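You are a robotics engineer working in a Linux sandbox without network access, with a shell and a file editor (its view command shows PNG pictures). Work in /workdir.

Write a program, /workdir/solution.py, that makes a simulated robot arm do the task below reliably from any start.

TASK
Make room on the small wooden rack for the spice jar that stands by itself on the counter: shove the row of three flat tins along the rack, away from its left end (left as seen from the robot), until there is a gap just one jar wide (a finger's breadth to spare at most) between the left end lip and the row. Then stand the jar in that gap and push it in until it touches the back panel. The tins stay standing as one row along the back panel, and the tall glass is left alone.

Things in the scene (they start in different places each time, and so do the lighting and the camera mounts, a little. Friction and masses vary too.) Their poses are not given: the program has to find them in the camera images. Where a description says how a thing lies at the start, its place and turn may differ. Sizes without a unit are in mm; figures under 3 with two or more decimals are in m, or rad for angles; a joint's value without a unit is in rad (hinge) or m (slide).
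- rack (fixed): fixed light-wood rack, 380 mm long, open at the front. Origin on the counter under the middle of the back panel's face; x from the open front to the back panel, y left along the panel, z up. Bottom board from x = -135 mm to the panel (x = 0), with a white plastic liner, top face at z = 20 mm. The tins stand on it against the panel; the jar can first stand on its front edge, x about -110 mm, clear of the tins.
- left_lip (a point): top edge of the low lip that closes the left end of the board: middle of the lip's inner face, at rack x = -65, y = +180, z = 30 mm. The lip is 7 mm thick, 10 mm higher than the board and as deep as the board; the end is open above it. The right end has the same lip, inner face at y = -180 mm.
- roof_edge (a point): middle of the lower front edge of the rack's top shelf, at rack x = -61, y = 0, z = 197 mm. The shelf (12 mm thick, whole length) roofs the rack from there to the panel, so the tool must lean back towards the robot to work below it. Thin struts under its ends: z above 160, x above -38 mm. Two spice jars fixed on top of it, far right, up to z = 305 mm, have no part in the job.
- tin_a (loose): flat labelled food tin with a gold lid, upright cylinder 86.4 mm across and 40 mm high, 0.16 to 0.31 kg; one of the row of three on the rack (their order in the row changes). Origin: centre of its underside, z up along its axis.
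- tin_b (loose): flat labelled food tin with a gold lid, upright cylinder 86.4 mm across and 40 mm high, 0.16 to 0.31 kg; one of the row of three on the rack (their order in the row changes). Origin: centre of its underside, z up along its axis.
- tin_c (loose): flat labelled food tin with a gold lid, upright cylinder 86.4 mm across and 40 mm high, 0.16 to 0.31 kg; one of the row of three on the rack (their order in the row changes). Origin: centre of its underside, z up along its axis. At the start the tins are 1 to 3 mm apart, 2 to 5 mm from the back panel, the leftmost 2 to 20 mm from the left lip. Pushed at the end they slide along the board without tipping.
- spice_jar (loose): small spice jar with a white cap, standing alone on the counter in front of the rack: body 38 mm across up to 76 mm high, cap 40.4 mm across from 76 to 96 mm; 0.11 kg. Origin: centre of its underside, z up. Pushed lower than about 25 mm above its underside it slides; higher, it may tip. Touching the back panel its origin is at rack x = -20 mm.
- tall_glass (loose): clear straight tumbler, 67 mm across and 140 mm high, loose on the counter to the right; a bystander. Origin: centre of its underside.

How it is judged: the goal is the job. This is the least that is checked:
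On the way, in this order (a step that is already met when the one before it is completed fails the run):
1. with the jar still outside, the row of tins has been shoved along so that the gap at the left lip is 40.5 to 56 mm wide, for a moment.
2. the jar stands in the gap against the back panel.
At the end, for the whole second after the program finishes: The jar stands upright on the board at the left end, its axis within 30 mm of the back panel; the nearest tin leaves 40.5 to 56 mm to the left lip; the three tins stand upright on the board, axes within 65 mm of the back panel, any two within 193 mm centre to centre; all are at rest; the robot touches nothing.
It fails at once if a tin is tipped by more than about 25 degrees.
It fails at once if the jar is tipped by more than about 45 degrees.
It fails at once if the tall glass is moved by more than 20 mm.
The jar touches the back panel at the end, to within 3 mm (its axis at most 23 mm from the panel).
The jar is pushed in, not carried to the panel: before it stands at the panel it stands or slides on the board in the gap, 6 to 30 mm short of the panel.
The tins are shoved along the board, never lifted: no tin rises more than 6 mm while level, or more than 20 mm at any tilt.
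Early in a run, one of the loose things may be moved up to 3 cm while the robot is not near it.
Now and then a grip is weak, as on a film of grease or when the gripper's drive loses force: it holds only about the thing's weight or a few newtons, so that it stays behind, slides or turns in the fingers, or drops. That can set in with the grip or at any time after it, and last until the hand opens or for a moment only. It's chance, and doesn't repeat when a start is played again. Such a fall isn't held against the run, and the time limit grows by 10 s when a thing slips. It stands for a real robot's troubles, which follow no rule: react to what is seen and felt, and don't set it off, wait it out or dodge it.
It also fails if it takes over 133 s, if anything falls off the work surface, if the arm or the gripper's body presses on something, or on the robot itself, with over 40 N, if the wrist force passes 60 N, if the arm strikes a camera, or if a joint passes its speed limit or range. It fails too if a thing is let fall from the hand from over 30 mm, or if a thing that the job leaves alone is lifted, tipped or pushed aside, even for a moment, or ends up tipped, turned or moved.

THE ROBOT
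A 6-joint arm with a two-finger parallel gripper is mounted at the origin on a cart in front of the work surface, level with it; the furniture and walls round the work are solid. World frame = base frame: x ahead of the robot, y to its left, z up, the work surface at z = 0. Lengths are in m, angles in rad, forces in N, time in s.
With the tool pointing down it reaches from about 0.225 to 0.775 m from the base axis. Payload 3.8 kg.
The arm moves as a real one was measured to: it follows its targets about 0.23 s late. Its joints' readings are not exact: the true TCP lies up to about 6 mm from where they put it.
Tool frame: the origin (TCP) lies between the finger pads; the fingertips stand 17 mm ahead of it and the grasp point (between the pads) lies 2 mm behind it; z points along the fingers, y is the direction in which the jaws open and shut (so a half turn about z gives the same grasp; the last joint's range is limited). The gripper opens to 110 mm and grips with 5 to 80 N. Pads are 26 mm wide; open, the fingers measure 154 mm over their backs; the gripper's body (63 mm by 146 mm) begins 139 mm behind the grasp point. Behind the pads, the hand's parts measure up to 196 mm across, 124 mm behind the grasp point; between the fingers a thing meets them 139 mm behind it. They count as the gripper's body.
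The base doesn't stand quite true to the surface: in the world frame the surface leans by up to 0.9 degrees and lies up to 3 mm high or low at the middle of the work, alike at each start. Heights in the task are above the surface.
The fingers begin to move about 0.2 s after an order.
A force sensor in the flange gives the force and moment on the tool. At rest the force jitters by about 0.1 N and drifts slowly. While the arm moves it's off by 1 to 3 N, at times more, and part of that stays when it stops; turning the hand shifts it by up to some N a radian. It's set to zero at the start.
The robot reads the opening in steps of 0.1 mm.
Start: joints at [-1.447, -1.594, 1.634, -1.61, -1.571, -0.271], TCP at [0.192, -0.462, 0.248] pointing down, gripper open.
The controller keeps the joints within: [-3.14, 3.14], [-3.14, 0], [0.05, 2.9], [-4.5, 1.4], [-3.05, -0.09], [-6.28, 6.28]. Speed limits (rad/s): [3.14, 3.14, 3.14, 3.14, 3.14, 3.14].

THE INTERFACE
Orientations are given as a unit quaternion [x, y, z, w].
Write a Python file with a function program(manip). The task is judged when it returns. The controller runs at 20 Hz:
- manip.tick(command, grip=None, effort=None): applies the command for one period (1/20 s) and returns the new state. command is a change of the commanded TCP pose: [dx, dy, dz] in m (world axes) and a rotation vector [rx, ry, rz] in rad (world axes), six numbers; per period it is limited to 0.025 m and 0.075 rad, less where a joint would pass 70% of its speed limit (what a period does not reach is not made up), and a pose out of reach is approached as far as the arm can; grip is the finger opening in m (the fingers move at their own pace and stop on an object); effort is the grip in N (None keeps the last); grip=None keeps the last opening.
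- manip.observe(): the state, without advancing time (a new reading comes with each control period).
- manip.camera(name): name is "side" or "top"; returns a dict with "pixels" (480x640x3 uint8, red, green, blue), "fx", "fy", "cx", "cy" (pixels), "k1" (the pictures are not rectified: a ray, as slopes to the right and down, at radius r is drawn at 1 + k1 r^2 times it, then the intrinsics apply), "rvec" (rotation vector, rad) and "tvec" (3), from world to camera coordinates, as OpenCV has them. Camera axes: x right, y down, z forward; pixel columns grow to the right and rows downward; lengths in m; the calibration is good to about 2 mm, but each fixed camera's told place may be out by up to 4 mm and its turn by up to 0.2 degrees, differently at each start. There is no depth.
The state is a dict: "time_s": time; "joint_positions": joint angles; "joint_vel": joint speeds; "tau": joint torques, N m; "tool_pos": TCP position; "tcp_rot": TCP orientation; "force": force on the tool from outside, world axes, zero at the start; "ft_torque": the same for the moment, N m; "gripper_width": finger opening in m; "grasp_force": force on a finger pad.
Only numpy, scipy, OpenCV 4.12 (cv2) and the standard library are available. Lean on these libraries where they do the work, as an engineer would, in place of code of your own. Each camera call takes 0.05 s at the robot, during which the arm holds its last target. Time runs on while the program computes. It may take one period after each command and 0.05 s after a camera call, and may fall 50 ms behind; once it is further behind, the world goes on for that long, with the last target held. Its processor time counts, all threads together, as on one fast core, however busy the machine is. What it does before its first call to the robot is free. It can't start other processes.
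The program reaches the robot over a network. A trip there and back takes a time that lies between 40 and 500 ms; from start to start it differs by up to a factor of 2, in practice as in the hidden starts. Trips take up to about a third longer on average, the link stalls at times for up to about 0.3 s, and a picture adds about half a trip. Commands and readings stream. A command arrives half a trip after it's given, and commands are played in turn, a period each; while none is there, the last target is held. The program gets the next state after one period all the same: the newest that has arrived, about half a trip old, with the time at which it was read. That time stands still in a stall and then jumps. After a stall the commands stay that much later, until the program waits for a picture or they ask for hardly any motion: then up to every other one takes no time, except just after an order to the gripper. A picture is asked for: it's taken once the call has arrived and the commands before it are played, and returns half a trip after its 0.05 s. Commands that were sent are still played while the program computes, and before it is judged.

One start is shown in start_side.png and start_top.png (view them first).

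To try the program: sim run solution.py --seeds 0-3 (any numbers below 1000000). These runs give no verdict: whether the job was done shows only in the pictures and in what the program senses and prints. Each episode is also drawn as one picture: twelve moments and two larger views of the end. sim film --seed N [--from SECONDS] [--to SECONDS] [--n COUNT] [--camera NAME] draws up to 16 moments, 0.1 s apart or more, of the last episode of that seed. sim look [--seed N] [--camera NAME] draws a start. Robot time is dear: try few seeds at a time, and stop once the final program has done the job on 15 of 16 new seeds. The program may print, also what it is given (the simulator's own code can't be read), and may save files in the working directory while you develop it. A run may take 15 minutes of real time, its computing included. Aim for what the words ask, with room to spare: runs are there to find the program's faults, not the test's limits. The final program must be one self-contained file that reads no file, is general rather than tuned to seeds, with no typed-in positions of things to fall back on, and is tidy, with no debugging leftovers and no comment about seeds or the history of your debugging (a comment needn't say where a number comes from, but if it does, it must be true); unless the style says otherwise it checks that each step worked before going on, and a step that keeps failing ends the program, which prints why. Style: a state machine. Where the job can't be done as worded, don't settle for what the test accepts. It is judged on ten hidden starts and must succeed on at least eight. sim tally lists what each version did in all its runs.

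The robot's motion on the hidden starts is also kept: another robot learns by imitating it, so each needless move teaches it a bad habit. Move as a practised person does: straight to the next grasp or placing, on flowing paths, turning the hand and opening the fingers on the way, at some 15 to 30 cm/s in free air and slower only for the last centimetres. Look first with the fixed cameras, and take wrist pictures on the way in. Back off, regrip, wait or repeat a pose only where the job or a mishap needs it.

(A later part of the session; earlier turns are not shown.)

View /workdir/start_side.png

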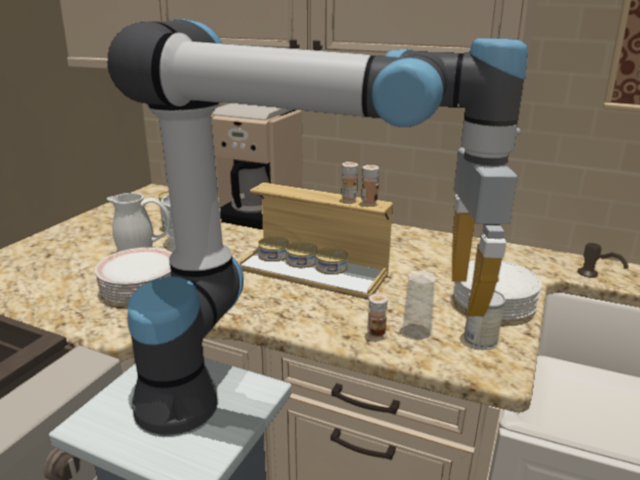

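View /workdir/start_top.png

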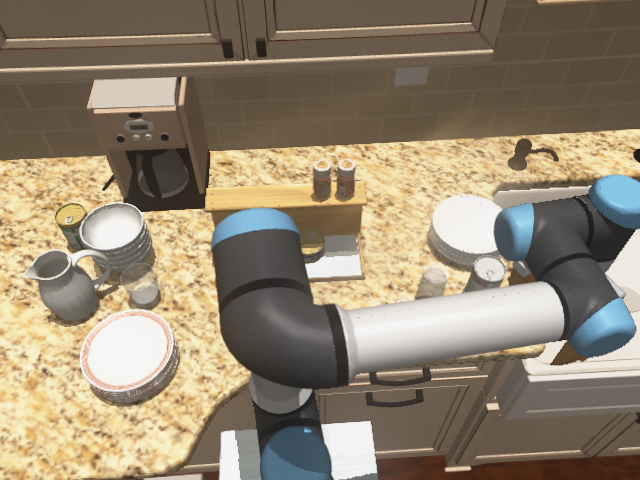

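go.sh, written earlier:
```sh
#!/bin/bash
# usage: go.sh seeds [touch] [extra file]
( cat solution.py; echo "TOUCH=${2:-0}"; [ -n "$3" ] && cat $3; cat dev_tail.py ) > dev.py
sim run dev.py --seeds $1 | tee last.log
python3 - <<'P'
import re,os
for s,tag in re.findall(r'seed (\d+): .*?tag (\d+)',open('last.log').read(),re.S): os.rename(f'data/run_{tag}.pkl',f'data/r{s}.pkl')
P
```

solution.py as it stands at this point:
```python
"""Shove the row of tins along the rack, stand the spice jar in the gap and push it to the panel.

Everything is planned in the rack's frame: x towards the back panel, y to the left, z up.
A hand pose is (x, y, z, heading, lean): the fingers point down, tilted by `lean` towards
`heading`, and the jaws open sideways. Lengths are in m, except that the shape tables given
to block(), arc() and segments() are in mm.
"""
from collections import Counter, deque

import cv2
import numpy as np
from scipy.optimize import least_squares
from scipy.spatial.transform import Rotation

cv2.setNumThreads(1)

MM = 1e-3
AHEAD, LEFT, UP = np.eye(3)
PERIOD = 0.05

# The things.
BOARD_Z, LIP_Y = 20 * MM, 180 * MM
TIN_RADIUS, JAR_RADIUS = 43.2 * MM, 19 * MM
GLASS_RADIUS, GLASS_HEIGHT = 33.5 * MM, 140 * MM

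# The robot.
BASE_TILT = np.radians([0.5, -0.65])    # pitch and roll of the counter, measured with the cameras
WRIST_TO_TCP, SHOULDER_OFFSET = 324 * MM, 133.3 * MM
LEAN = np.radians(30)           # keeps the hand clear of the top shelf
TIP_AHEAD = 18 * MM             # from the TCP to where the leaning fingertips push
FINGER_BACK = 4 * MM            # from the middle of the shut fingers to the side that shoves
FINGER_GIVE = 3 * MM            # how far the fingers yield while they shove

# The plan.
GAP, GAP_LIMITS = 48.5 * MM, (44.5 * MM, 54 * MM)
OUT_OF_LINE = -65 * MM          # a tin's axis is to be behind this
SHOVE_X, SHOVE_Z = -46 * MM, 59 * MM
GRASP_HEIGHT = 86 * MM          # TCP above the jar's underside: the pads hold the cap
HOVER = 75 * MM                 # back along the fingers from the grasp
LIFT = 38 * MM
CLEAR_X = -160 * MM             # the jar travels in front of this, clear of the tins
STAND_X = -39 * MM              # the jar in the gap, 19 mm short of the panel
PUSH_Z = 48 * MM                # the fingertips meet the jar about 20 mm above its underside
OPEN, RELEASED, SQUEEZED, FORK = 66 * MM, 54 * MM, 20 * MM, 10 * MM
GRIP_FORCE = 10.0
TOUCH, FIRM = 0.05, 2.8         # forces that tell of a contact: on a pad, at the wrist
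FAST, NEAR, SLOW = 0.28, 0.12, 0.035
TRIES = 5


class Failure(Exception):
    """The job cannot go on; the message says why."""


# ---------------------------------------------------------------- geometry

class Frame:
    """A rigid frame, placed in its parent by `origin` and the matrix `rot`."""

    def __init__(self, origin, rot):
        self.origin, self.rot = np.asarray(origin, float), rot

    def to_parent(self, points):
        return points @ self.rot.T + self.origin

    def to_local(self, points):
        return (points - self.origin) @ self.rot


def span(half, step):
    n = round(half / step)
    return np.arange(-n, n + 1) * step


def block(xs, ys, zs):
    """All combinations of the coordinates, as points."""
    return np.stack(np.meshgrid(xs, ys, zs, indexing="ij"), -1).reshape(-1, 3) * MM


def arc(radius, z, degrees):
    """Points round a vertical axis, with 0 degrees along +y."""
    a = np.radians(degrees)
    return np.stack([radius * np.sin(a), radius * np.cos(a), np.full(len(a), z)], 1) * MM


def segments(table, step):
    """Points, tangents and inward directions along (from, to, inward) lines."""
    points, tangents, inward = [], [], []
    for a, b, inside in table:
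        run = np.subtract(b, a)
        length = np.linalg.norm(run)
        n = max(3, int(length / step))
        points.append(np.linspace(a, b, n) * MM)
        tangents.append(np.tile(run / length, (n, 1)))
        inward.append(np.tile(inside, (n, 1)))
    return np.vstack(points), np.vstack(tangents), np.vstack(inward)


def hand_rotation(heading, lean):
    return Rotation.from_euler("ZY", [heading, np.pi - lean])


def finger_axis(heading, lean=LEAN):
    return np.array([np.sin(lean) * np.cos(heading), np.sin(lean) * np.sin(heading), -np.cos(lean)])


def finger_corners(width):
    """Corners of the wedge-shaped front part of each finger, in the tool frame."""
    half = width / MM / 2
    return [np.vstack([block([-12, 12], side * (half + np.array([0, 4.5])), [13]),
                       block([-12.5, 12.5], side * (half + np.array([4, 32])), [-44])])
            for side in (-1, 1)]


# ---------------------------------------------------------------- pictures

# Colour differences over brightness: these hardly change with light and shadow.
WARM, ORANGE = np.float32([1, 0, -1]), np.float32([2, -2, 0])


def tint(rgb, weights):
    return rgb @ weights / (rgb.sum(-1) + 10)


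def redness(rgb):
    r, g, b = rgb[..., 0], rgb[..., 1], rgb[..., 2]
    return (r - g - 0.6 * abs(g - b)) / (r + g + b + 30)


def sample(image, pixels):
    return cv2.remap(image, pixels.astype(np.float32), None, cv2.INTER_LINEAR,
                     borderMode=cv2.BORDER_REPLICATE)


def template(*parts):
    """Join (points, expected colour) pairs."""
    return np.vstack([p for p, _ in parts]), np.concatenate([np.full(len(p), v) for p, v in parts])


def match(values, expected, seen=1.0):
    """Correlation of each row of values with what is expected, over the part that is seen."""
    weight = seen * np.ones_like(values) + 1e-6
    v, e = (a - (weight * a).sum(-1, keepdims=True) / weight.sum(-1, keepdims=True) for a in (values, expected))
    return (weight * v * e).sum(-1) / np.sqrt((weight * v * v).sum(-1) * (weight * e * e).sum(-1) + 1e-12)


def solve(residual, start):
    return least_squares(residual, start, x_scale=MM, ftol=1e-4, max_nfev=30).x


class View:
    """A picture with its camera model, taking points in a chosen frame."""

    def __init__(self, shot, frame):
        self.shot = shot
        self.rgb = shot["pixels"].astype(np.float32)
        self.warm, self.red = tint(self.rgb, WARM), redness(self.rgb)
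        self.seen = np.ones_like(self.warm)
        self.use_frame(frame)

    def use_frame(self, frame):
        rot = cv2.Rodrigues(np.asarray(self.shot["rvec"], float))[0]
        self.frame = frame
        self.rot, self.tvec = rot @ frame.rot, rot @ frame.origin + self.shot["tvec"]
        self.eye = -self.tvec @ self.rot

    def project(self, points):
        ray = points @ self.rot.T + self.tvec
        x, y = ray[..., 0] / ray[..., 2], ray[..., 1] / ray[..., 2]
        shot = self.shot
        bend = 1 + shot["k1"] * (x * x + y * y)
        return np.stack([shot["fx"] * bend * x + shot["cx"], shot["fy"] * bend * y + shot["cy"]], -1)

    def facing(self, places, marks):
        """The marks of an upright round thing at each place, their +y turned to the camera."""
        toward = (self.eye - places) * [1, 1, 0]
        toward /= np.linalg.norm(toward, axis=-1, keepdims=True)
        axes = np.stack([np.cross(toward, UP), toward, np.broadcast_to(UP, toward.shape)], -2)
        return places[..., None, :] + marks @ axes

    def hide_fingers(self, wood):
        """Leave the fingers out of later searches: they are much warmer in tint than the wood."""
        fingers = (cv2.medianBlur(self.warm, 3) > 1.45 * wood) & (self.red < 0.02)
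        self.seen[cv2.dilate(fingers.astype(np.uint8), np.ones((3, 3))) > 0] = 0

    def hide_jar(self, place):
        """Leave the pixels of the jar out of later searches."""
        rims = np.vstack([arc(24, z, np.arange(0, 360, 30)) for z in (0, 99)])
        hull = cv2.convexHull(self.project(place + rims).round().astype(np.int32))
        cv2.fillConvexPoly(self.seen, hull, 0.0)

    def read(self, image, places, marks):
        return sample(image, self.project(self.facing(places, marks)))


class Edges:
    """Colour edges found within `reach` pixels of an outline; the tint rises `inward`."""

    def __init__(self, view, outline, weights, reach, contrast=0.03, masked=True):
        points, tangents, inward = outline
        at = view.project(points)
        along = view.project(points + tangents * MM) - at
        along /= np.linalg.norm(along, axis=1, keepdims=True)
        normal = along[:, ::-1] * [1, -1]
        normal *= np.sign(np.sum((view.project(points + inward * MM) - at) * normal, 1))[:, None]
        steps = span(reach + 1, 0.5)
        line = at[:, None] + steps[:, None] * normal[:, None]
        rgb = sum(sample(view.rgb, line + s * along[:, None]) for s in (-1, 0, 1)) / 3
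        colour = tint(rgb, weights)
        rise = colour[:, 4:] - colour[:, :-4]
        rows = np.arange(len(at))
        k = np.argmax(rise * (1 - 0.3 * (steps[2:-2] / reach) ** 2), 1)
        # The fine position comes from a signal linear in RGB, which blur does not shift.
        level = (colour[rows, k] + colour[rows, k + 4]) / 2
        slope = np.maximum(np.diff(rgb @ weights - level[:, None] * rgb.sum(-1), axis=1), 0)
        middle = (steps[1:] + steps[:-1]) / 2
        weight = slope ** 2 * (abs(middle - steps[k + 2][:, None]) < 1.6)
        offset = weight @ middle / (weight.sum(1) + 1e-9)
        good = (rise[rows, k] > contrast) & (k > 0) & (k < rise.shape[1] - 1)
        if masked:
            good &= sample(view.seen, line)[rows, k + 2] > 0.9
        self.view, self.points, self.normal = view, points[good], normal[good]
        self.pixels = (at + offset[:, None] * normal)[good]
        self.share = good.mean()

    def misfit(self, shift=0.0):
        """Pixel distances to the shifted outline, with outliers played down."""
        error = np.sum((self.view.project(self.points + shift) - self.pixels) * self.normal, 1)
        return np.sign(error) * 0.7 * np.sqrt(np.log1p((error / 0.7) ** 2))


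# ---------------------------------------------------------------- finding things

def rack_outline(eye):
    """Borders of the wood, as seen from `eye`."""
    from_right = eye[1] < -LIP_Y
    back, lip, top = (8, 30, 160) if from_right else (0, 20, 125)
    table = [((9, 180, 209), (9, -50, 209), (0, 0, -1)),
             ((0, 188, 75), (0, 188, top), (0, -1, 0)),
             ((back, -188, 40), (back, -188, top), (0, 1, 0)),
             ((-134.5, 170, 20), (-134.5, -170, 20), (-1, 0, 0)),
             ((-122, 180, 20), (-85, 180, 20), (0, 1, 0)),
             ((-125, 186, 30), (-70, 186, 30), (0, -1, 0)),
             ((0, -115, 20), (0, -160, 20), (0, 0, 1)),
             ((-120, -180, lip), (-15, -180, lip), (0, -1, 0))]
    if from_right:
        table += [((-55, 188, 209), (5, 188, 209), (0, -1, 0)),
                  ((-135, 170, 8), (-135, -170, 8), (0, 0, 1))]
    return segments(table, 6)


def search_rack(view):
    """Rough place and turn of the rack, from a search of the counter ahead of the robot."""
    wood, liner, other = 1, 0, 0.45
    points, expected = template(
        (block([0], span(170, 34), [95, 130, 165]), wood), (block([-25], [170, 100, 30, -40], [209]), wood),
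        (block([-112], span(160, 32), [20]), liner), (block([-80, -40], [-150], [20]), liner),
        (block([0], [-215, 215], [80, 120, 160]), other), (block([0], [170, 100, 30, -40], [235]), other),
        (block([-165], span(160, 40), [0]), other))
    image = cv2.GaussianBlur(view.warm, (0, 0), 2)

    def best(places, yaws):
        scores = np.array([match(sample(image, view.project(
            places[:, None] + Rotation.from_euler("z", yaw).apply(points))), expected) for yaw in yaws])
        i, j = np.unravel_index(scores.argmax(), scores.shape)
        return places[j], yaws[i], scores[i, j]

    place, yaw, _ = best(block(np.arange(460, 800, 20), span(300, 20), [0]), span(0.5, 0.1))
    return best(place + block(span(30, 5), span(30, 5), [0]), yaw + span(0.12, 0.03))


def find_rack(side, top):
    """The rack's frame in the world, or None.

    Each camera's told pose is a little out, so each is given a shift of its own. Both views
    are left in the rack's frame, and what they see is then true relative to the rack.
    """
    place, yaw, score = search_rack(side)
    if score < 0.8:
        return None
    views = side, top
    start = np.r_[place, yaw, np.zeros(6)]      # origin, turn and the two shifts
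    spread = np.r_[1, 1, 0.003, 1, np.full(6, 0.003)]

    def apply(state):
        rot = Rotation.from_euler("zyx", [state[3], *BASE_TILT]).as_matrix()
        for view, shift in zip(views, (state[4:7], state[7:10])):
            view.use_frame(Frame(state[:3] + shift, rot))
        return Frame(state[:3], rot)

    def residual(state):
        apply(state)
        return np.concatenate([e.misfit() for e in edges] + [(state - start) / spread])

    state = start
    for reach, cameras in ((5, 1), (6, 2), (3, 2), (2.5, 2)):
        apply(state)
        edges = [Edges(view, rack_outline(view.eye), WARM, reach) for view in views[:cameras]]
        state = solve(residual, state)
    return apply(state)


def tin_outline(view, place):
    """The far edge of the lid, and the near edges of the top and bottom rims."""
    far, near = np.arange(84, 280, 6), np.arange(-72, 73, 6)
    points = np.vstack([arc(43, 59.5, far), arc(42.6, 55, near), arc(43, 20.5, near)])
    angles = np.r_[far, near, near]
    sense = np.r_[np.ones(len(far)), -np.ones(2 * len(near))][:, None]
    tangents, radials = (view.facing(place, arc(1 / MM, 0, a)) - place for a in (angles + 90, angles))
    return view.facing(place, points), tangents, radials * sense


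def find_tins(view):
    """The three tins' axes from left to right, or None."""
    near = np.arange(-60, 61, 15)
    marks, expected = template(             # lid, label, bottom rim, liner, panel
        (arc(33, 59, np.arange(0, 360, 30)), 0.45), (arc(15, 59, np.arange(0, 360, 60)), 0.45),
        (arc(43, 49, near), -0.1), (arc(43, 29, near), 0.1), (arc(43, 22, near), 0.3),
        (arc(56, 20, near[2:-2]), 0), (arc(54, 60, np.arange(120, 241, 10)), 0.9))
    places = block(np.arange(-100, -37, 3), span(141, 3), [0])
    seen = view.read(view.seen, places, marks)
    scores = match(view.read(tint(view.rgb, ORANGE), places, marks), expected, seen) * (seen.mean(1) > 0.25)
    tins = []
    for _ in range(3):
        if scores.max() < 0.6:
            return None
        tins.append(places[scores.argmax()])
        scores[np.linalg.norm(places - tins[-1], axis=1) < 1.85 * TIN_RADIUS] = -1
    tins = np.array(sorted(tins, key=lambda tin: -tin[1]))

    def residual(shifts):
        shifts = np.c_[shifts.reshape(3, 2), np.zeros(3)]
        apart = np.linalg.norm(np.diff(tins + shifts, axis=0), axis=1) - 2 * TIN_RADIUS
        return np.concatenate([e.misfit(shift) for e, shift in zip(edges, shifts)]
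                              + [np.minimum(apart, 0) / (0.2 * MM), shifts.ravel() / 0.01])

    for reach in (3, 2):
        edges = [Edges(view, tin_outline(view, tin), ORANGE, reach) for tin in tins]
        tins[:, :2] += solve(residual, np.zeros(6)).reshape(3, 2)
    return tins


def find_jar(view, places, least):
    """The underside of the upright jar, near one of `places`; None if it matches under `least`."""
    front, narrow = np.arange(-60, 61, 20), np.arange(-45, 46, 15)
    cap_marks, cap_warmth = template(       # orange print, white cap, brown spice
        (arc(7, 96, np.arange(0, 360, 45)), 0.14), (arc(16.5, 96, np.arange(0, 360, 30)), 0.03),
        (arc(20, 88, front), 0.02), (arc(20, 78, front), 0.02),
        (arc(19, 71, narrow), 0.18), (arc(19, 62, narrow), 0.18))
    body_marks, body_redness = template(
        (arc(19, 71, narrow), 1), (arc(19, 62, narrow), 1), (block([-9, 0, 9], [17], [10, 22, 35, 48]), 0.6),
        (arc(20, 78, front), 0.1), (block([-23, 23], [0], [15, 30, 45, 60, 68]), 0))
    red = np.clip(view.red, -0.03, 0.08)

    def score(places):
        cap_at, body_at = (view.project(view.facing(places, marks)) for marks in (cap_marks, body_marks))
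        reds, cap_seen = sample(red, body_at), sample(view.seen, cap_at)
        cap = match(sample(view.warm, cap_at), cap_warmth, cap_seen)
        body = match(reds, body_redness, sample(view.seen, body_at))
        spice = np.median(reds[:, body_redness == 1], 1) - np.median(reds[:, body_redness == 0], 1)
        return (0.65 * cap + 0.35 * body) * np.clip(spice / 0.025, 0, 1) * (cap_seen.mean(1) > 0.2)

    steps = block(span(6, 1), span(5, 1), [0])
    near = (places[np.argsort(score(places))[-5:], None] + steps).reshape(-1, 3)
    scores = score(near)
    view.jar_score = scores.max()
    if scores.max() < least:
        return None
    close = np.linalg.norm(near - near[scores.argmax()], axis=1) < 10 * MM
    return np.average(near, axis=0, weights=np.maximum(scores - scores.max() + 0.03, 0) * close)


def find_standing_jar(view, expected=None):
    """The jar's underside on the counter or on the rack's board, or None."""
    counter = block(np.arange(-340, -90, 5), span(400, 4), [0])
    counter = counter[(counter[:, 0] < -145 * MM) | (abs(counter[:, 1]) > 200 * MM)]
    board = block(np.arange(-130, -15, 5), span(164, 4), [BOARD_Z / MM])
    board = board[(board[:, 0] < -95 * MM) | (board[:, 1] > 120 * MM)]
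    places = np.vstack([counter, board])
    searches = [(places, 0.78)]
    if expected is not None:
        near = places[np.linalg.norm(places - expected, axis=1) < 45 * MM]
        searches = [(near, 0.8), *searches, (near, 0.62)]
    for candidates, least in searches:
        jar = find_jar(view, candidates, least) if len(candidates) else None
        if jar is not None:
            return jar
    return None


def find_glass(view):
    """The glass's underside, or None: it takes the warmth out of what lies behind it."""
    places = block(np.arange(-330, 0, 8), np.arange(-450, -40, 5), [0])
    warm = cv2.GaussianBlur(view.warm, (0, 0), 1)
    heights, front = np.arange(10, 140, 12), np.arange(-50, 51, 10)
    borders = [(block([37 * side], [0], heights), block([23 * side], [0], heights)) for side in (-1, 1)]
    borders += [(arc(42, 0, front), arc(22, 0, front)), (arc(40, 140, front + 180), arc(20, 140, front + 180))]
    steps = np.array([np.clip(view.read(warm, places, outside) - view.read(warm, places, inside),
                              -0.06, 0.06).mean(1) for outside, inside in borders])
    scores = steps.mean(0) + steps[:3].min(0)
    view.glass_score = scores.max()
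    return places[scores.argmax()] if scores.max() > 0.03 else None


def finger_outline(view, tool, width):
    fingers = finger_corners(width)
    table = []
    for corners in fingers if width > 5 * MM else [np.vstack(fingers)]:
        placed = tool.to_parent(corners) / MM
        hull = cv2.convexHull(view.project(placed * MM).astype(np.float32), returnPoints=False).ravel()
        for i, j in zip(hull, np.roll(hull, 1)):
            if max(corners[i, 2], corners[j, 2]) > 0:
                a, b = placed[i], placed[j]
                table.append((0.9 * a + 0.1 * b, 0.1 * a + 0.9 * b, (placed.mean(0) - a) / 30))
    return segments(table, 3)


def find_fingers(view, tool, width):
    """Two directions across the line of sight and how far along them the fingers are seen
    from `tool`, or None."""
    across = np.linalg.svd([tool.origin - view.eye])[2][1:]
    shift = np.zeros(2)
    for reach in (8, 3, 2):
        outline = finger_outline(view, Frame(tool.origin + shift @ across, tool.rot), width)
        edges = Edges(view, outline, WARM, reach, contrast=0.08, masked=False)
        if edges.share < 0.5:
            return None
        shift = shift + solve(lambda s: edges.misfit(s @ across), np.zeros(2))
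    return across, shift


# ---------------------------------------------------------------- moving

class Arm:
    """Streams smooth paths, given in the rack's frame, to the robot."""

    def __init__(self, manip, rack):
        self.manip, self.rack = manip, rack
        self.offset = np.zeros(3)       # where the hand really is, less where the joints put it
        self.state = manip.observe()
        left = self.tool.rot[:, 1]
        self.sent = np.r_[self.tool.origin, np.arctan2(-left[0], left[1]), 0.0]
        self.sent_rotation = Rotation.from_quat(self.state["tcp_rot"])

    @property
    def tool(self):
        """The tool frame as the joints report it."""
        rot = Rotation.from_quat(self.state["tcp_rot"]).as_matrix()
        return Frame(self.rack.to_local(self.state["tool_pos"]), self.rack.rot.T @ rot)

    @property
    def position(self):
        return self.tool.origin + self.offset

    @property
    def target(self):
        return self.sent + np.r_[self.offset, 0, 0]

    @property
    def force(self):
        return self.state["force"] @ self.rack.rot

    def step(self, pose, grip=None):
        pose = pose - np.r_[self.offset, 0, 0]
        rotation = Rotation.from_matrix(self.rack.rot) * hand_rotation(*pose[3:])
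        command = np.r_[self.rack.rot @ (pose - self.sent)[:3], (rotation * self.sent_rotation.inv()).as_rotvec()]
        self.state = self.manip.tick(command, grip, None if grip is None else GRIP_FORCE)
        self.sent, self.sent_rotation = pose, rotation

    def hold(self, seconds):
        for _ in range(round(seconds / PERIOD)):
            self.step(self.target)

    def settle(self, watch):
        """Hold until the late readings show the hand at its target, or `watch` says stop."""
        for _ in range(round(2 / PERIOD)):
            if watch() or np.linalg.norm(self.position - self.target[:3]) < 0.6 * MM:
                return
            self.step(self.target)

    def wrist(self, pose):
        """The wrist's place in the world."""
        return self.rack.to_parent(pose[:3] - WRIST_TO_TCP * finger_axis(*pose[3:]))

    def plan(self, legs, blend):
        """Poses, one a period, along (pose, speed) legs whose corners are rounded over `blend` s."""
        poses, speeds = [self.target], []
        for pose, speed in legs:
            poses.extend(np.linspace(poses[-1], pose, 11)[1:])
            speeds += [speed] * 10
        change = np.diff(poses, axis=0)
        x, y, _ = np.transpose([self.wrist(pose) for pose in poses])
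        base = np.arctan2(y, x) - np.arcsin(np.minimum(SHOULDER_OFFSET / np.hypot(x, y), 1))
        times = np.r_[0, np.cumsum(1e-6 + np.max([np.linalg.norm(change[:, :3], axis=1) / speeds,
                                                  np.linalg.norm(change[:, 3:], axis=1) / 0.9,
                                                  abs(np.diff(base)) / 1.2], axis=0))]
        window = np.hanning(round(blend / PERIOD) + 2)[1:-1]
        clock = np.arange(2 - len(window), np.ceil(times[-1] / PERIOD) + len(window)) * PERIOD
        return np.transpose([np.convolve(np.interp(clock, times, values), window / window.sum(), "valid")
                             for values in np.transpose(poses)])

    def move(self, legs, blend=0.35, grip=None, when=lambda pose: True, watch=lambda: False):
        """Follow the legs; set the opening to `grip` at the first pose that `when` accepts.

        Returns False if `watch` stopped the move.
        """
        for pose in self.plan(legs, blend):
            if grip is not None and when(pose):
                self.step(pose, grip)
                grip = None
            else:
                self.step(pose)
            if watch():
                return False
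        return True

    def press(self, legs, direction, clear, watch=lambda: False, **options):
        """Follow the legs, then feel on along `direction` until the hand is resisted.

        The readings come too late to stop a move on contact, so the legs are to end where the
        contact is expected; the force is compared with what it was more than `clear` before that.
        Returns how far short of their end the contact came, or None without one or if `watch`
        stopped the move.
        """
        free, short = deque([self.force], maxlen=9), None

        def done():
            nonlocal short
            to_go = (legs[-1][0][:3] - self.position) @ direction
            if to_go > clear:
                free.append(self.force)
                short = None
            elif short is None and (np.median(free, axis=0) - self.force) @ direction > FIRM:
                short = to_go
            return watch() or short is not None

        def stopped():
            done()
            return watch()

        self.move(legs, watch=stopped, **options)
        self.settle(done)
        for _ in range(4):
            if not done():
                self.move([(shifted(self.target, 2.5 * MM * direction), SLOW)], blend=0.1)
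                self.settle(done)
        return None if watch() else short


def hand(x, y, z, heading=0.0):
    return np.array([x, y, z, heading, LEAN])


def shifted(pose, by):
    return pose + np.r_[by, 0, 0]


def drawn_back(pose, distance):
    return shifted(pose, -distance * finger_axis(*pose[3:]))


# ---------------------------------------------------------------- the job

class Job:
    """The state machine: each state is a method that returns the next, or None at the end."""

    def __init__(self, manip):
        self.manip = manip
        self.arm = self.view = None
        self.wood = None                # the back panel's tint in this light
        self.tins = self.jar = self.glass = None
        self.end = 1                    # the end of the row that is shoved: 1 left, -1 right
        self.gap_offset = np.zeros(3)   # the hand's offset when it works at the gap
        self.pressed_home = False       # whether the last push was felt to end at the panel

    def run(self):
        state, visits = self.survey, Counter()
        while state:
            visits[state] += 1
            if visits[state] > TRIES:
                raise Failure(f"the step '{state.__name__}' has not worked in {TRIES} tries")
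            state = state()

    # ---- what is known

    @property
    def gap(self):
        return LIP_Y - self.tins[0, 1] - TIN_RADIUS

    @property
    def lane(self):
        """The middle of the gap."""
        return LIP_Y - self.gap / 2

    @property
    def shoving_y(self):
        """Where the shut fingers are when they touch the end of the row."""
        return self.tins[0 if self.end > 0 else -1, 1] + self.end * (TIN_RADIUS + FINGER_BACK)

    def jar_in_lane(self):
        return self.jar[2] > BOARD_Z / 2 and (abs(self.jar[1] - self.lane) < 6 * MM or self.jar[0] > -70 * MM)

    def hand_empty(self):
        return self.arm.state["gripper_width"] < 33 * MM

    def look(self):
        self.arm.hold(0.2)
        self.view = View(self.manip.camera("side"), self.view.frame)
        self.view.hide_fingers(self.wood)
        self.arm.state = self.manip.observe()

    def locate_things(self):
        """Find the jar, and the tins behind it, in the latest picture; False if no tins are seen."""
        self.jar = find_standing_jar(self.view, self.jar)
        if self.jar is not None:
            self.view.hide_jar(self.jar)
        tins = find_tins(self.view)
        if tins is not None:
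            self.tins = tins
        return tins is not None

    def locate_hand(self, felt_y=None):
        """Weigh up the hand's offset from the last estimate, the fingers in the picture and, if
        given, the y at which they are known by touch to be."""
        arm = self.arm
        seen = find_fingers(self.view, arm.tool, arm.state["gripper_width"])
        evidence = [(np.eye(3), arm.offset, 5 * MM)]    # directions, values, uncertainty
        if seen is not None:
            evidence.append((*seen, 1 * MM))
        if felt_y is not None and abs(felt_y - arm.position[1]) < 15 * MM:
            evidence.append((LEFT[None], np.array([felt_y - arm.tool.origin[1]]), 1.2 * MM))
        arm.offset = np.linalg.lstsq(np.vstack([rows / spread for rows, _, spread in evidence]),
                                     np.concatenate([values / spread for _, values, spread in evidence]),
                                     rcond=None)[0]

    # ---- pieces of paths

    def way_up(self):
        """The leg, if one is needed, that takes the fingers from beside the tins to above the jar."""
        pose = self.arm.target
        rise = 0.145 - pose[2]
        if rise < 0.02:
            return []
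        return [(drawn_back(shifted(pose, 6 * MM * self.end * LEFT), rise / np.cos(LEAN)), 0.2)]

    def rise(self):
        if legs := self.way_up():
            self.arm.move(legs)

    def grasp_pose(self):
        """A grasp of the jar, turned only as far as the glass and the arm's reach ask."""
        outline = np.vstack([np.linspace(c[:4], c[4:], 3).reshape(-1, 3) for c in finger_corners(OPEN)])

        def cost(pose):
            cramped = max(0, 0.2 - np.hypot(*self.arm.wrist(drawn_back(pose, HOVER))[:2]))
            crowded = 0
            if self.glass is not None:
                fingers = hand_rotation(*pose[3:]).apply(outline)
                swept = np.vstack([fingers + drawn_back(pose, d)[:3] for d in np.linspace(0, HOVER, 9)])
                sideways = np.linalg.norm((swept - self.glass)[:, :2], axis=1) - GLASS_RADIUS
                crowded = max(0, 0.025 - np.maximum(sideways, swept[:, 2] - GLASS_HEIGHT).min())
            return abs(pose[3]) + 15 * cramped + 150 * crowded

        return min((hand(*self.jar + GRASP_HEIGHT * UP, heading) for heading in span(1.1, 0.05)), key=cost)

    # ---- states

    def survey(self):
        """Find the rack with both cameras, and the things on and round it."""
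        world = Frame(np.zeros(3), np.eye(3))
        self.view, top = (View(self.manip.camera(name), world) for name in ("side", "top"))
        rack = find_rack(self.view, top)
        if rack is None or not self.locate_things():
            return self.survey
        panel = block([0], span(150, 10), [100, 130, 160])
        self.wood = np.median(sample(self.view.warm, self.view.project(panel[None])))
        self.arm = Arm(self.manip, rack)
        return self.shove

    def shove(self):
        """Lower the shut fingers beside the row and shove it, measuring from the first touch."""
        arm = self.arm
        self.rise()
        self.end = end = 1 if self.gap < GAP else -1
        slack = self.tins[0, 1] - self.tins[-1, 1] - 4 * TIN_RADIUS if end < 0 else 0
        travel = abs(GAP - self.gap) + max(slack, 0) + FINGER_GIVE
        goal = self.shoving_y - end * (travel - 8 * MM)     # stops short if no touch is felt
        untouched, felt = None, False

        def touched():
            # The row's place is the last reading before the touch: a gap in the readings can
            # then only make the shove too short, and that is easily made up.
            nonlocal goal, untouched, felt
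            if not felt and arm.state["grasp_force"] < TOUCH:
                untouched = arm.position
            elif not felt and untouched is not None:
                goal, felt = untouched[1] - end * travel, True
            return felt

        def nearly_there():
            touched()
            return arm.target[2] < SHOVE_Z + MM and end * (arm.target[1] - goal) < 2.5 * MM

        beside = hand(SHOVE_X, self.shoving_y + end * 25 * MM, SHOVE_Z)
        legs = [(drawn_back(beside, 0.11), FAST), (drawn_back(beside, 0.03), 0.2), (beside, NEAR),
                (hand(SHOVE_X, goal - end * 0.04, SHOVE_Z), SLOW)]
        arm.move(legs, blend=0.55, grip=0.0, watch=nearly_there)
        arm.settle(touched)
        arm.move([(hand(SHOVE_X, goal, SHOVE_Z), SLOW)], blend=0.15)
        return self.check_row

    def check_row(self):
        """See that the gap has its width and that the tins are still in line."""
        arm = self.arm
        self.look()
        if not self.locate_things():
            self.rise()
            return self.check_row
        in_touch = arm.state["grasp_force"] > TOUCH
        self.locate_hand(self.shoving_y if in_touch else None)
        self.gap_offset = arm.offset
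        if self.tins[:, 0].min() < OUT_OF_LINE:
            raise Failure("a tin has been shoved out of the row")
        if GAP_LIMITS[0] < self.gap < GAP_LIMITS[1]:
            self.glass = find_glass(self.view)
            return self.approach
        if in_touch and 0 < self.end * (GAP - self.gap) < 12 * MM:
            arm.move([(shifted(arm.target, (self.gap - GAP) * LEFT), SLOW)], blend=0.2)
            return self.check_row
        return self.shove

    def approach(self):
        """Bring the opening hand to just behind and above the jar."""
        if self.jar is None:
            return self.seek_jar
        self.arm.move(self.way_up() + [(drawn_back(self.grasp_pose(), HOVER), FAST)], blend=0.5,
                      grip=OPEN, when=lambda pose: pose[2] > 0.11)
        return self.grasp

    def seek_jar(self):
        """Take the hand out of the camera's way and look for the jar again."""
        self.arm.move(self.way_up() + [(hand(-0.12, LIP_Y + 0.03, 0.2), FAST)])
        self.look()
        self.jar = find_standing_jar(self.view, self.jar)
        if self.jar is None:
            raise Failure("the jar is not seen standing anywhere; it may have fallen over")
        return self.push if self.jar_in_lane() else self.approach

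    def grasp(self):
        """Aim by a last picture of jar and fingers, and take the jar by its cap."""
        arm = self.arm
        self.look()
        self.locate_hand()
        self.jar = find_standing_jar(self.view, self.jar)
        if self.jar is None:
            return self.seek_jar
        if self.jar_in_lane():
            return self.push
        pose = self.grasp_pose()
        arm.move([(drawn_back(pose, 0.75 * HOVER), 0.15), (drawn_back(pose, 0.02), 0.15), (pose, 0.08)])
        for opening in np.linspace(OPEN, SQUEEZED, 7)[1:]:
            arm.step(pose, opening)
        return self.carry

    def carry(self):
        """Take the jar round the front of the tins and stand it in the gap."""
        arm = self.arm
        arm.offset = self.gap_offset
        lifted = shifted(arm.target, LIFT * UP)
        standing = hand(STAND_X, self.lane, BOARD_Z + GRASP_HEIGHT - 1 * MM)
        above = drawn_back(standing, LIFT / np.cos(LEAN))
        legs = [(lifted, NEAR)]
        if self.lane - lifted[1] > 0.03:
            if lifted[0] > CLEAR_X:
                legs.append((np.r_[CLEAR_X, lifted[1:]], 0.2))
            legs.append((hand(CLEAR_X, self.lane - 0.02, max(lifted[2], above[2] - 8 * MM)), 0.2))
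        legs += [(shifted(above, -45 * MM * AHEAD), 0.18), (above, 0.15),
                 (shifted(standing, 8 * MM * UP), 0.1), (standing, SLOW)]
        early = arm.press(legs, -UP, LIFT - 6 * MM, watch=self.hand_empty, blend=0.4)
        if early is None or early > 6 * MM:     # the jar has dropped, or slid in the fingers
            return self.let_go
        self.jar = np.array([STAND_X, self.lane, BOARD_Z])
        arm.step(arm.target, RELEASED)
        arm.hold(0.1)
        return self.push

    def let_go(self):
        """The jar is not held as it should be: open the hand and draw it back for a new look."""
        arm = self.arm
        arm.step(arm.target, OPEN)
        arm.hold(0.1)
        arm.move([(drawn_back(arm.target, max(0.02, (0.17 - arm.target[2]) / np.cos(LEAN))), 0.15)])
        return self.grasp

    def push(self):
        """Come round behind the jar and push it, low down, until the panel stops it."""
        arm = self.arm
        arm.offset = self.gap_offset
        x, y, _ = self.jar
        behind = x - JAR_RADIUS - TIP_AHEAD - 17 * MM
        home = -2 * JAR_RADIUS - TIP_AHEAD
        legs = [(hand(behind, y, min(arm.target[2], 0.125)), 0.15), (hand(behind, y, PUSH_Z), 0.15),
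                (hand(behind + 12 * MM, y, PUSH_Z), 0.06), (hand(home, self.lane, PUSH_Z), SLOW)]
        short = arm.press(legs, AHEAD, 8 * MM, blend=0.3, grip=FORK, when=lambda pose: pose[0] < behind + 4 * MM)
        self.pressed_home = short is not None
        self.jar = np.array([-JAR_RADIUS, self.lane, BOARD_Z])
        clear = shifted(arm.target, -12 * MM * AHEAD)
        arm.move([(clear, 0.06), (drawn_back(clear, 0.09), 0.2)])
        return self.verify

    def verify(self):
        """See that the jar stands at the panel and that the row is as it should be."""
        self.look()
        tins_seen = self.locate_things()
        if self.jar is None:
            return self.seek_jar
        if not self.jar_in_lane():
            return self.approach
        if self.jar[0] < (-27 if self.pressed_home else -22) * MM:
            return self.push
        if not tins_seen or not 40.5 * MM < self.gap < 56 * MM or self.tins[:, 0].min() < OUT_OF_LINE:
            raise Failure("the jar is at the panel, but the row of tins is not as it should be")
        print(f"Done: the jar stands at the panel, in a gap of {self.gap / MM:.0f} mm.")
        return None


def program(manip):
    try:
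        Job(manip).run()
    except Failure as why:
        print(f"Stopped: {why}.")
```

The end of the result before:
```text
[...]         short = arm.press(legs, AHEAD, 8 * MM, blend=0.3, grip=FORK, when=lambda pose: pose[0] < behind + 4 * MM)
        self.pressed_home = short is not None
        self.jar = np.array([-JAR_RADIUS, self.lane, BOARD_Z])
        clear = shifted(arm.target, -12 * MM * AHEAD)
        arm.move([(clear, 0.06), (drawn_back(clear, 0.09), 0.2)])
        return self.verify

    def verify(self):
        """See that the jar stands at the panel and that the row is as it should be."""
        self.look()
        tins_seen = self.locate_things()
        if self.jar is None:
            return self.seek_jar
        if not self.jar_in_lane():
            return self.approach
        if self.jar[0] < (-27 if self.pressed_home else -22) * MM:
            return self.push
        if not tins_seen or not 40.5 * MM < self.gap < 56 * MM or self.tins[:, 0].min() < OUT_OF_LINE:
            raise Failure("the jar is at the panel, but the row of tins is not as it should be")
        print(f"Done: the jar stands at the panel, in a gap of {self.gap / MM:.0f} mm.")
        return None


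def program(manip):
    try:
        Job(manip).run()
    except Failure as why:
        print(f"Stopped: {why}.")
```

```bash
cd /workdir; python3 - <<'E'
s=open('solution.py').read()
def rep(a,b):
    global s
    assert s.count(a)==1,a; s=s.replace(a,b)
rep('''            to_go = (legs[-1][0][:3] - self.position) @ direction
            if to_go > clear:''','''            to_go = legs[-1][0][:3] - self.position
            if np.linalg.norm(to_go) > clear:''')
rep("                short = to_go\n","                short = to_go @ direction\n")
rep("LIFT - 6 * MM, watch","LIFT, watch")
rep("[(drawn_back(pose, 0.75 * HOVER), 0.15)","[(drawn_back(pose, 0.75 * HOVER), 0.2)")
open('solution.py','w').write(s)
E
cat > inj.tmpl <<'E'
_gp=Job.grasp_pose; _step=Arm.step; _carry=Job.carry; _check=Job.check_row
S={'first':True,'n':0,'carry':False}
def gp(self):
    p=_gp(self)
    return shifted(p,HIGH*MM*UP) if S['first'] else p
def carry(self):
    global LIFT
    S['carry']=S['first']; L=LIFT
    if S['first']: S['z']=self.arm.target[2]
    r=_carry(self); S['first']=S['carry']=False; return r
_plan=Arm.plan
def plan(self,legs,blend):
    if S['carry'] and len(legs)>2: legs=[(shifted(legs[0][0],-HIGH*MM*UP),legs[0][1])]+[(p if p[2]>legs[0][0][2]+1e-9 or abs(p[2]-legs[0][0][2])>1e-9 else shifted(p,-HIGH*MM*UP),v) for p,v in legs[1:]]
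    return _plan(self,legs,blend)
def step(self,pose,grip=None):
    if MODE=='stay' and S['first'] and grip is not None and 0.015<grip<.043: grip=.043
    if S['carry']:
        if MODE=='stay' and pose[2]>S['z']+.034 and S['n']==0: S['n']=1; grip=SQUEEZED
        if MODE in('mid','board') and (S['n'] or (pose[1]>0.0 if MODE=='mid' else pose[0]>-.105)):
            S['n']+=1
            grip={1:.042,4:SQUEEZED}.get(S['n'])
    _step(self,pose,grip)
def check_row(self):
    global FINGER_GIVE
    FINGER_GIVE=3*MM; return _check(self)
Job.grasp_pose=gp; Job.carry=carry; Arm.step=step; Arm.plan=plan; Job.check_row=check_row
E
run(){ (echo "MODE='$2';HIGH=$3;FINGER_GIVE=$4*MM"; cat inj.tmpl) > inj.py; echo "=== $2"; ./go.sh $1 0 inj.py | cut -c1-230; }
run 0 stay 0 13; run 1 slid 20 3; run 4 mid 18 3; run 7 board 18 3
```

```text
=== stay
seed 0: ran (41.11 s, 1.26 s of it while the program computed)
  peaks (forces smoothed over 0.04 s; joint_speed as a share of its limit): {'wrist_N': 5.56, 'joint_speed': 0.4}
  printed:
    survey    t=1.3 pos [-433.4 -407.3  242.7] off [0. 0. 0.] F [ 0.2  0.1 -0.3] w 110.5 g 0.0 tins [-45.7 134.  -47.8  46.4 -45.6 -41.9] gap 2.8 jar [-215.5  -51.5    0. ] 0.90 glass None hd -1.00
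    shove     t=7.0 pos [-46.1 147.   58.9] off [0. 0. 0.] F [-5.6  0.7 -2.5] w 0.4 g 1.3
    check_row t=7.8 pos [-57.  128.1  63.2] off [-10.8  -0.7   4.3] F [-4.7  1.1 -3.3] w 0.4 g 1.2 tins [-42.3  79.7 -45.4  -6.7 -48.7 -93. ] gap 57.1 felt -1.9
    shove     t=11.7 pos [ -45.7 -146.4   59.8] off [-10.8  -0.7   4.3] F [-4.1 -6.9  1.8] w 0.4 g 2.5
    check_row t=12.5 pos [ -47.  -142.6   59.7] off [-11.8   2.5   5.1] F [-4.7 -1.8 -2.4] w 0.4 g 0.0 tins [-43.4  94.5 -44.4   8.2 -45.4 -79. ] gap 42.3 felt 18.9
    shove     t=16.6 pos [-46.1 145.9  59. ] off [-11.8   2.5   5.1] F [-5.3  0.5 -2.1] w 0.4 g 1.5
    check_row t=17.3 pos [-44.3 142.4  58.3] off [-10.1  -0.5   4.4] F [-4.4 -2.7 -3. ] w 0.4 g 0.0 tins [-42.6  85.3 -44.8  -1.1 -46.8 -87.7] gap 51.5 felt -10.4
    approach  t=19.3 pos [-186.7   15.7  149.1] off [-10.1  -0.5   4.4] F [-5.5 -2.6 -2.6] w 66.0 g 0.0 jar [-210.1  -67.5    0. ] 0.91 glass [-258. -205.    0.] hd 0.00
    grasp     t=21.3 pos [-214.5  -67.5   94. ] off [-9.7 -0.1  5.7] F [-4.2 -1.9 -2.6] w 66.0 g 0.0 jar [-209.9  -67.4    0. ] 0.91 glass [-258. -205.    0.] hd 0.00
    carry     t=22.4 pos [-204.5  -46.3  120.6] off [-10.1  -0.5   4.4] F [-4.8 -3.2 -2.6] w 25.8 g 0.2
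    let_go    t=23.2 pos [-179.6   55.4  130.4] off [-10.1  -0.5   4.4] F [-4.8 -2.  -2.5] w 49.1 g 0.0
    grasp     t=26.0 pos [-212.   -85.6   94.2] off [-9.8 -2.8  1.9] F [-3.8 -2.3 -2. ] w 66.0 g 0.0 jar [-207.6  -86.3    0. ] 0.70 glass [-258. -205.    0.] hd -0.10
    carry     t=26.5 pos [-207.9  -84.    88.8] off [-10.1  -0.5   4.4] F [-4.3 -2.6 -2.7] w 29.3 g 0.0
    let_go    t=27.4 pos [-206.8  -76.7  123.9] off [-10.1  -0.5   4.4] F [-3.5 -2.2 -3.5] w 65.7 g 0.0
    grasp     t=30.8 pos [-212.  -137.   100.4] off [-9.9 -2.4  2.7] F [-6.  -7.3 -2.4] w 66.0 g 0.0 jar [-207.6 -130.1    0. ] 0.72 glass [-258. -205.    0.] hd 1.00
    carry     t=31.4 pos [-207.8 -128.3   88.1] off [-10.1  -0.5   4.4] F [-5.  -7.6 -2.7] w 26.6 g 0.0
    let_go    t=32.2 pos [-204.4 -108.1  126.5] off [-10.1  -0.5   4.4] F [-5.5 -7.  -2.6] w 62.5 g 0.0
    grasp     t=34.4 pos [-208.9 -135.1   94.4] off [-10.3  -0.7   3.9] F [-5.5 -7.5 -2.7] w 66.0 g 0.0 jar [-206.2 -131.3    0. ] 0.72 glass [-258. -205.    0.] hd 0.95
    carry     t=34.9 pos [-206.1 -131.2   86.8] off [-10.1  -0.5   4.4] F [-5.1 -6.9 -2.3] w 30.8 g 0.0
    let_go    t=35.8 pos [-205.7 -120.1  128.8] off [-10.1  -0.5   4.4] F [-5.4 -6.1 -3.8] w 65.7 g 0.0
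    grasp     t=38.0 pos [-210.9 -136.9   98.3] off [-9.4 -0.9  5.4] F [-5.2 -6.7 -2.6] w 66.0 g 0.0 jar [-207.  -131.3    0. ] 0.72 glass [-258. -205.    0.] hd 0.95
    carry     t=38.6 pos [-207.8 -130.9   85.3] off [-10.1  -0.5   4.4] F [-4.6 -7.4 -2.5] w 26.6 g 0.0
    let_go    t=39.4 pos [-207.  -119.5  126.3] off [-10.1  -0.5   4.4] F [-5.  -6.9 -3.1] w 65.4 g 0.0
    Stopped: the step 'grasp' has not worked in 5 tries
    tag 82123
seed 0 drawn, picture: /workdir/pics/film_27_0.png
1 run
=== slid
seed 1: ran (22.14 s, 1.26 s of it while the program computed)
  peaks (forces smoothed over 0.04 s; joint_speed as a share of its limit): {'wrist_N': 46.27, 'joint_speed': 0.43}
  printed:
    survey    t=1.9 pos [-524.8 -262.8  242.9] off [0. 0. 0.] F [-0.  -0.2 -0.3] w 110.5 g 0.0 tins [-45.9 123.8 -46.6  35.7 -47.7 -51.4] gap 13.0 jar [-181.2  -52.     0. ] 0.91 glass None hd -1.33
    shove     t=6.8 pos [-46.  154.4  59. ] off [0. 0. 0.] F [-0.2  7.6  1.5] w 0.4 g 0.9
    check_row t=7.6 pos [-55.5 140.2  62.6] off [-9.5  1.2  3.7] F [-0.9  7.   1.9] w 0.4 g 1.0 tins [-42.6  90.7 -43.1   4.3 -49.2 -81.8] gap 46.1 felt -1.0
    approach  t=9.5 pos [-159.    -1.3  160.5] off [-9.5  1.2  3.7] F [-0.6  5.5  1.2] w 66.0 g 0.0 jar [-159.9  -65.9    0. ] 0.90 glass [-250. -135.    0.] hd 0.50
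    grasp     t=11.4 pos [-163.9  -68.1  113.7] off [-8.8  5.2  6.2] F [0.1 5.6 2. ] w 66.0 g 0.0 jar [-160.   -65.9    0. ] 0.90 glass [-250. -135.    0.] hd 0.50
    carry     t=14.2 pos [-49.4 156.5 125.1] off [-9.5  1.2  3.7] F [-2.   2.5  3.8] w 37.7 g 10.0
    let_go    t=15.2 pos [-51.8 156.8 127.4] off [-9.5  1.2  3.7] F [0.  4.1 0.6] w 66.0 g 0.0
    grasp     t=15.9 pos [-76.8 156.9 168.7] off [-9.9  1.2  2.6] F [-0.2  5.   0.6] w 66.0 g 0.0 jar [-61.9 158.8  20. ] 0.87 glass [-250. -135.    0.] hd 0.00
    push      t=20.0 pos [-78.5 156.8  68.4] off [-9.5  1.2  3.7] F [0.4 4.6 0.4] w 10.0 g 0.0
    Done: the jar stands at the panel, in a gap of 47 mm.
    verify    t=20.7 pos [-112.5  156.9  125.4] off [-9.5  1.2  3.7] F [0.4 4.  2. ] w 10.0 g 0.0 tins [-42.4  89.4 -43.6   3.  -48.3 -83.2] gap 47.4 jar [-22.2 159.4  20. ] 0.88 glass [-250. -135.    0.] hd 0.00
    tag 69951
seed 1 drawn, picture: /workdir/pics/film_28_1.png
1 run
=== mid
seed 4: ran (26.35 s, 0.54 s of it while the program computed)
  peaks (forces smoothed over 0.04 s; joint_speed as a share of its limit): {'wrist_N': 14.49, 'joint_speed': 0.27}
  printed:
    survey    t=1.4 pos [-431.4 -404.3  239.5] off [0. 0. 0.] F [ 0.4 -0.1 -0.1] w 110.5 g 0.0 tins [-47.4 124.1 -46.   35.5 -46.  -51.6] gap 12.7 jar [-242.2 -124.     0. ] 0.93 glass None hd -1.02
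    shove     t=6.6 pos [-46.  162.8  59.1] off [0. 0. 0.] F [1.4 1.9 0.9] w 0.4 g 1.0
    check_row t=7.5 pos [-59.2 140.1  63.2] off [-13.2   1.8   4.1] F [1.7 2.6 0.8] w 0.4 g 1.2 tins [-43.6  91.6 -43.6   5.2 -47.7 -81.1] gap 45.2 felt 0.5
    approach  t=9.7 pos [-197.9  -18.3  159.6] off [-13.2   1.8   4.1] F [2.8 0.1 0.9] w 66.0 g 0.0 jar [-223.3 -129.6    0. ] 0.92 glass [-186. -225.    0.] hd -0.10
    grasp     t=11.8 pos [-233.3 -129.   122.1] off [-12.1   1.3   5.6] F [ 2.2 -0.4 -0.1] w 66.0 g 0.0 jar [-223.2 -129.6    0. ] 0.92 glass [-186. -225.    0.] hd -0.10
    carry     t=13.7 pos [-182.7   40.2  122.5] off [-13.2   1.8   4.1] F [1.  0.2 0.3] w 26.4 g 0.0
    let_go    t=14.4 pos [-134.7  144.9  132.3] off [-13.2   1.8   4.1] F [ 3.  -0.3  0.1] w 31.5 g 0.0
    grasp     t=17.3 pos [-200.7   30.   108.3] off [-12.2  -0.9   2.3] F [1.8 0.  1.4] w 66.0 g 0.0 jar [-189.4   28.7    0. ] 0.91 glass [-186. -225.    0.] hd 0.00
    carry     t=20.4 pos [-38.3 157.4 107.5] off [-13.2   1.8   4.1] F [ 0.4  0.  12.3] w 38.2 g 10.0
    push      t=23.9 pos [-67.9 157.4  53.9] off [-13.2   1.8   4.1] F [ 3.3 -0.3 -0.6] w 10.0 g 0.0
    Done: the jar stands at the panel, in a gap of 47 mm.
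    verify    t=24.8 pos [-112.8  157.4  125.8] off [-13.2   1.8   4.1] F [ 2.9 -0.2  0.3] w 10.0 g 0.0 tins [-43.5  89.7 -43.6   3.3 -46.4 -83.1] gap 47.1 jar [-23. 156.  20.] 0.83 glass [-186. -225.    0.] hd 0.00
    tag 54941
seed 4 drawn, picture: /workdir/pics/film_29_4.png
1 run
=== board
seed 7: ran (25.32 s, 0.67 s of it while the program computed)
  peaks (forces smoothed over 0.04 s; joint_speed as a share of its limit): {'wrist_N': 5.51, 'joint_speed': 0.31}
  printed:
    survey    t=1.8 pos [-393.3 -420.7  239.8] off [0. 0. 0.] F [-0.1  0.3 -0.1] w 110.5 g 0.0 tins [-47.1 132.7 -45.2  45.9 -45.8 -43. ] gap 4.1 jar [-204.8   34.1    0. ] 0.89 glass None hd -1.09
    shove     t=7.3 pos [-46.1 159.   58.9] off [0. 0. 0.] F [-3.8  4.4  0.8] w 0.4 g 1.5
    check_row t=8.3 pos [-54.9 139.4  63.8] off [-8.8  3.7  4.8] F [-4.3  3.5 -0.2] w 0.4 g 1.6 tins [-42.7  91.4 -42.9   5.  -47.8 -81.2] gap 45.4 felt 2.9
    approach  t=10.0 pos [-140.7  111.1  150.2] off [-8.8  3.7  4.8] F [-1.5  2.  -0.1] w 66.0 g 0.0 jar [-217.4   24.8    0. ] 0.89 glass [-138. -270.    0.] hd 0.00
    grasp     t=12.3 pos [-242.4   23.5  149.5] off [-7.6  2.1  5.2] F [-2.9  0.9 -0.3] w 66.0 g 0.0 jar [-217.2   24.5    0. ] 0.89 glass [-138. -270.    0.] hd 0.00
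    carry     t=14.7 pos [-80.  156.3 141.7] off [-8.8  3.7  4.8] F [-3.1  0.6  0.3] w 30.8 g 0.0
    let_go    t=15.7 pos [-39.1 157.3 105.3] off [-8.8  3.7  4.8] F [-2.9  0.3 -0. ] w 39.9 g 0.0
    grasp     t=16.8 pos [-76.7 155.  165.3] off [-9.3  1.4  0.3] F [-2.2  0.9 -0.9] w 66.0 g 0.0 jar [-93.8 153.6  20. ] 0.83 glass [-138. -270.    0.] hd 0.00
    push      t=22.6 pos [-64.2 157.3  50.5] off [-8.8  3.7  4.8] F [-2.3  0.3 -0.9] w 10.0 g 0.0
    Done: the jar stands at the panel, in a gap of 47 mm.
    verify    t=23.6 pos [-112.8  157.3  125.7] off [-8.8  3.7  4.8] F [-3.2  0.8 -1. ] w 10.0 g 0.0 tins [-40.5  90.  -42.6   3.7 -47.5 -82.6] gap 46.8 jar [-21.  157.3  20. ] 0.79 glass [-138. -270.    0.] hd 0.00
    tag 31913
seed 7 drawn, picture: /workdir/pics/film_30_7.png
1 run
```

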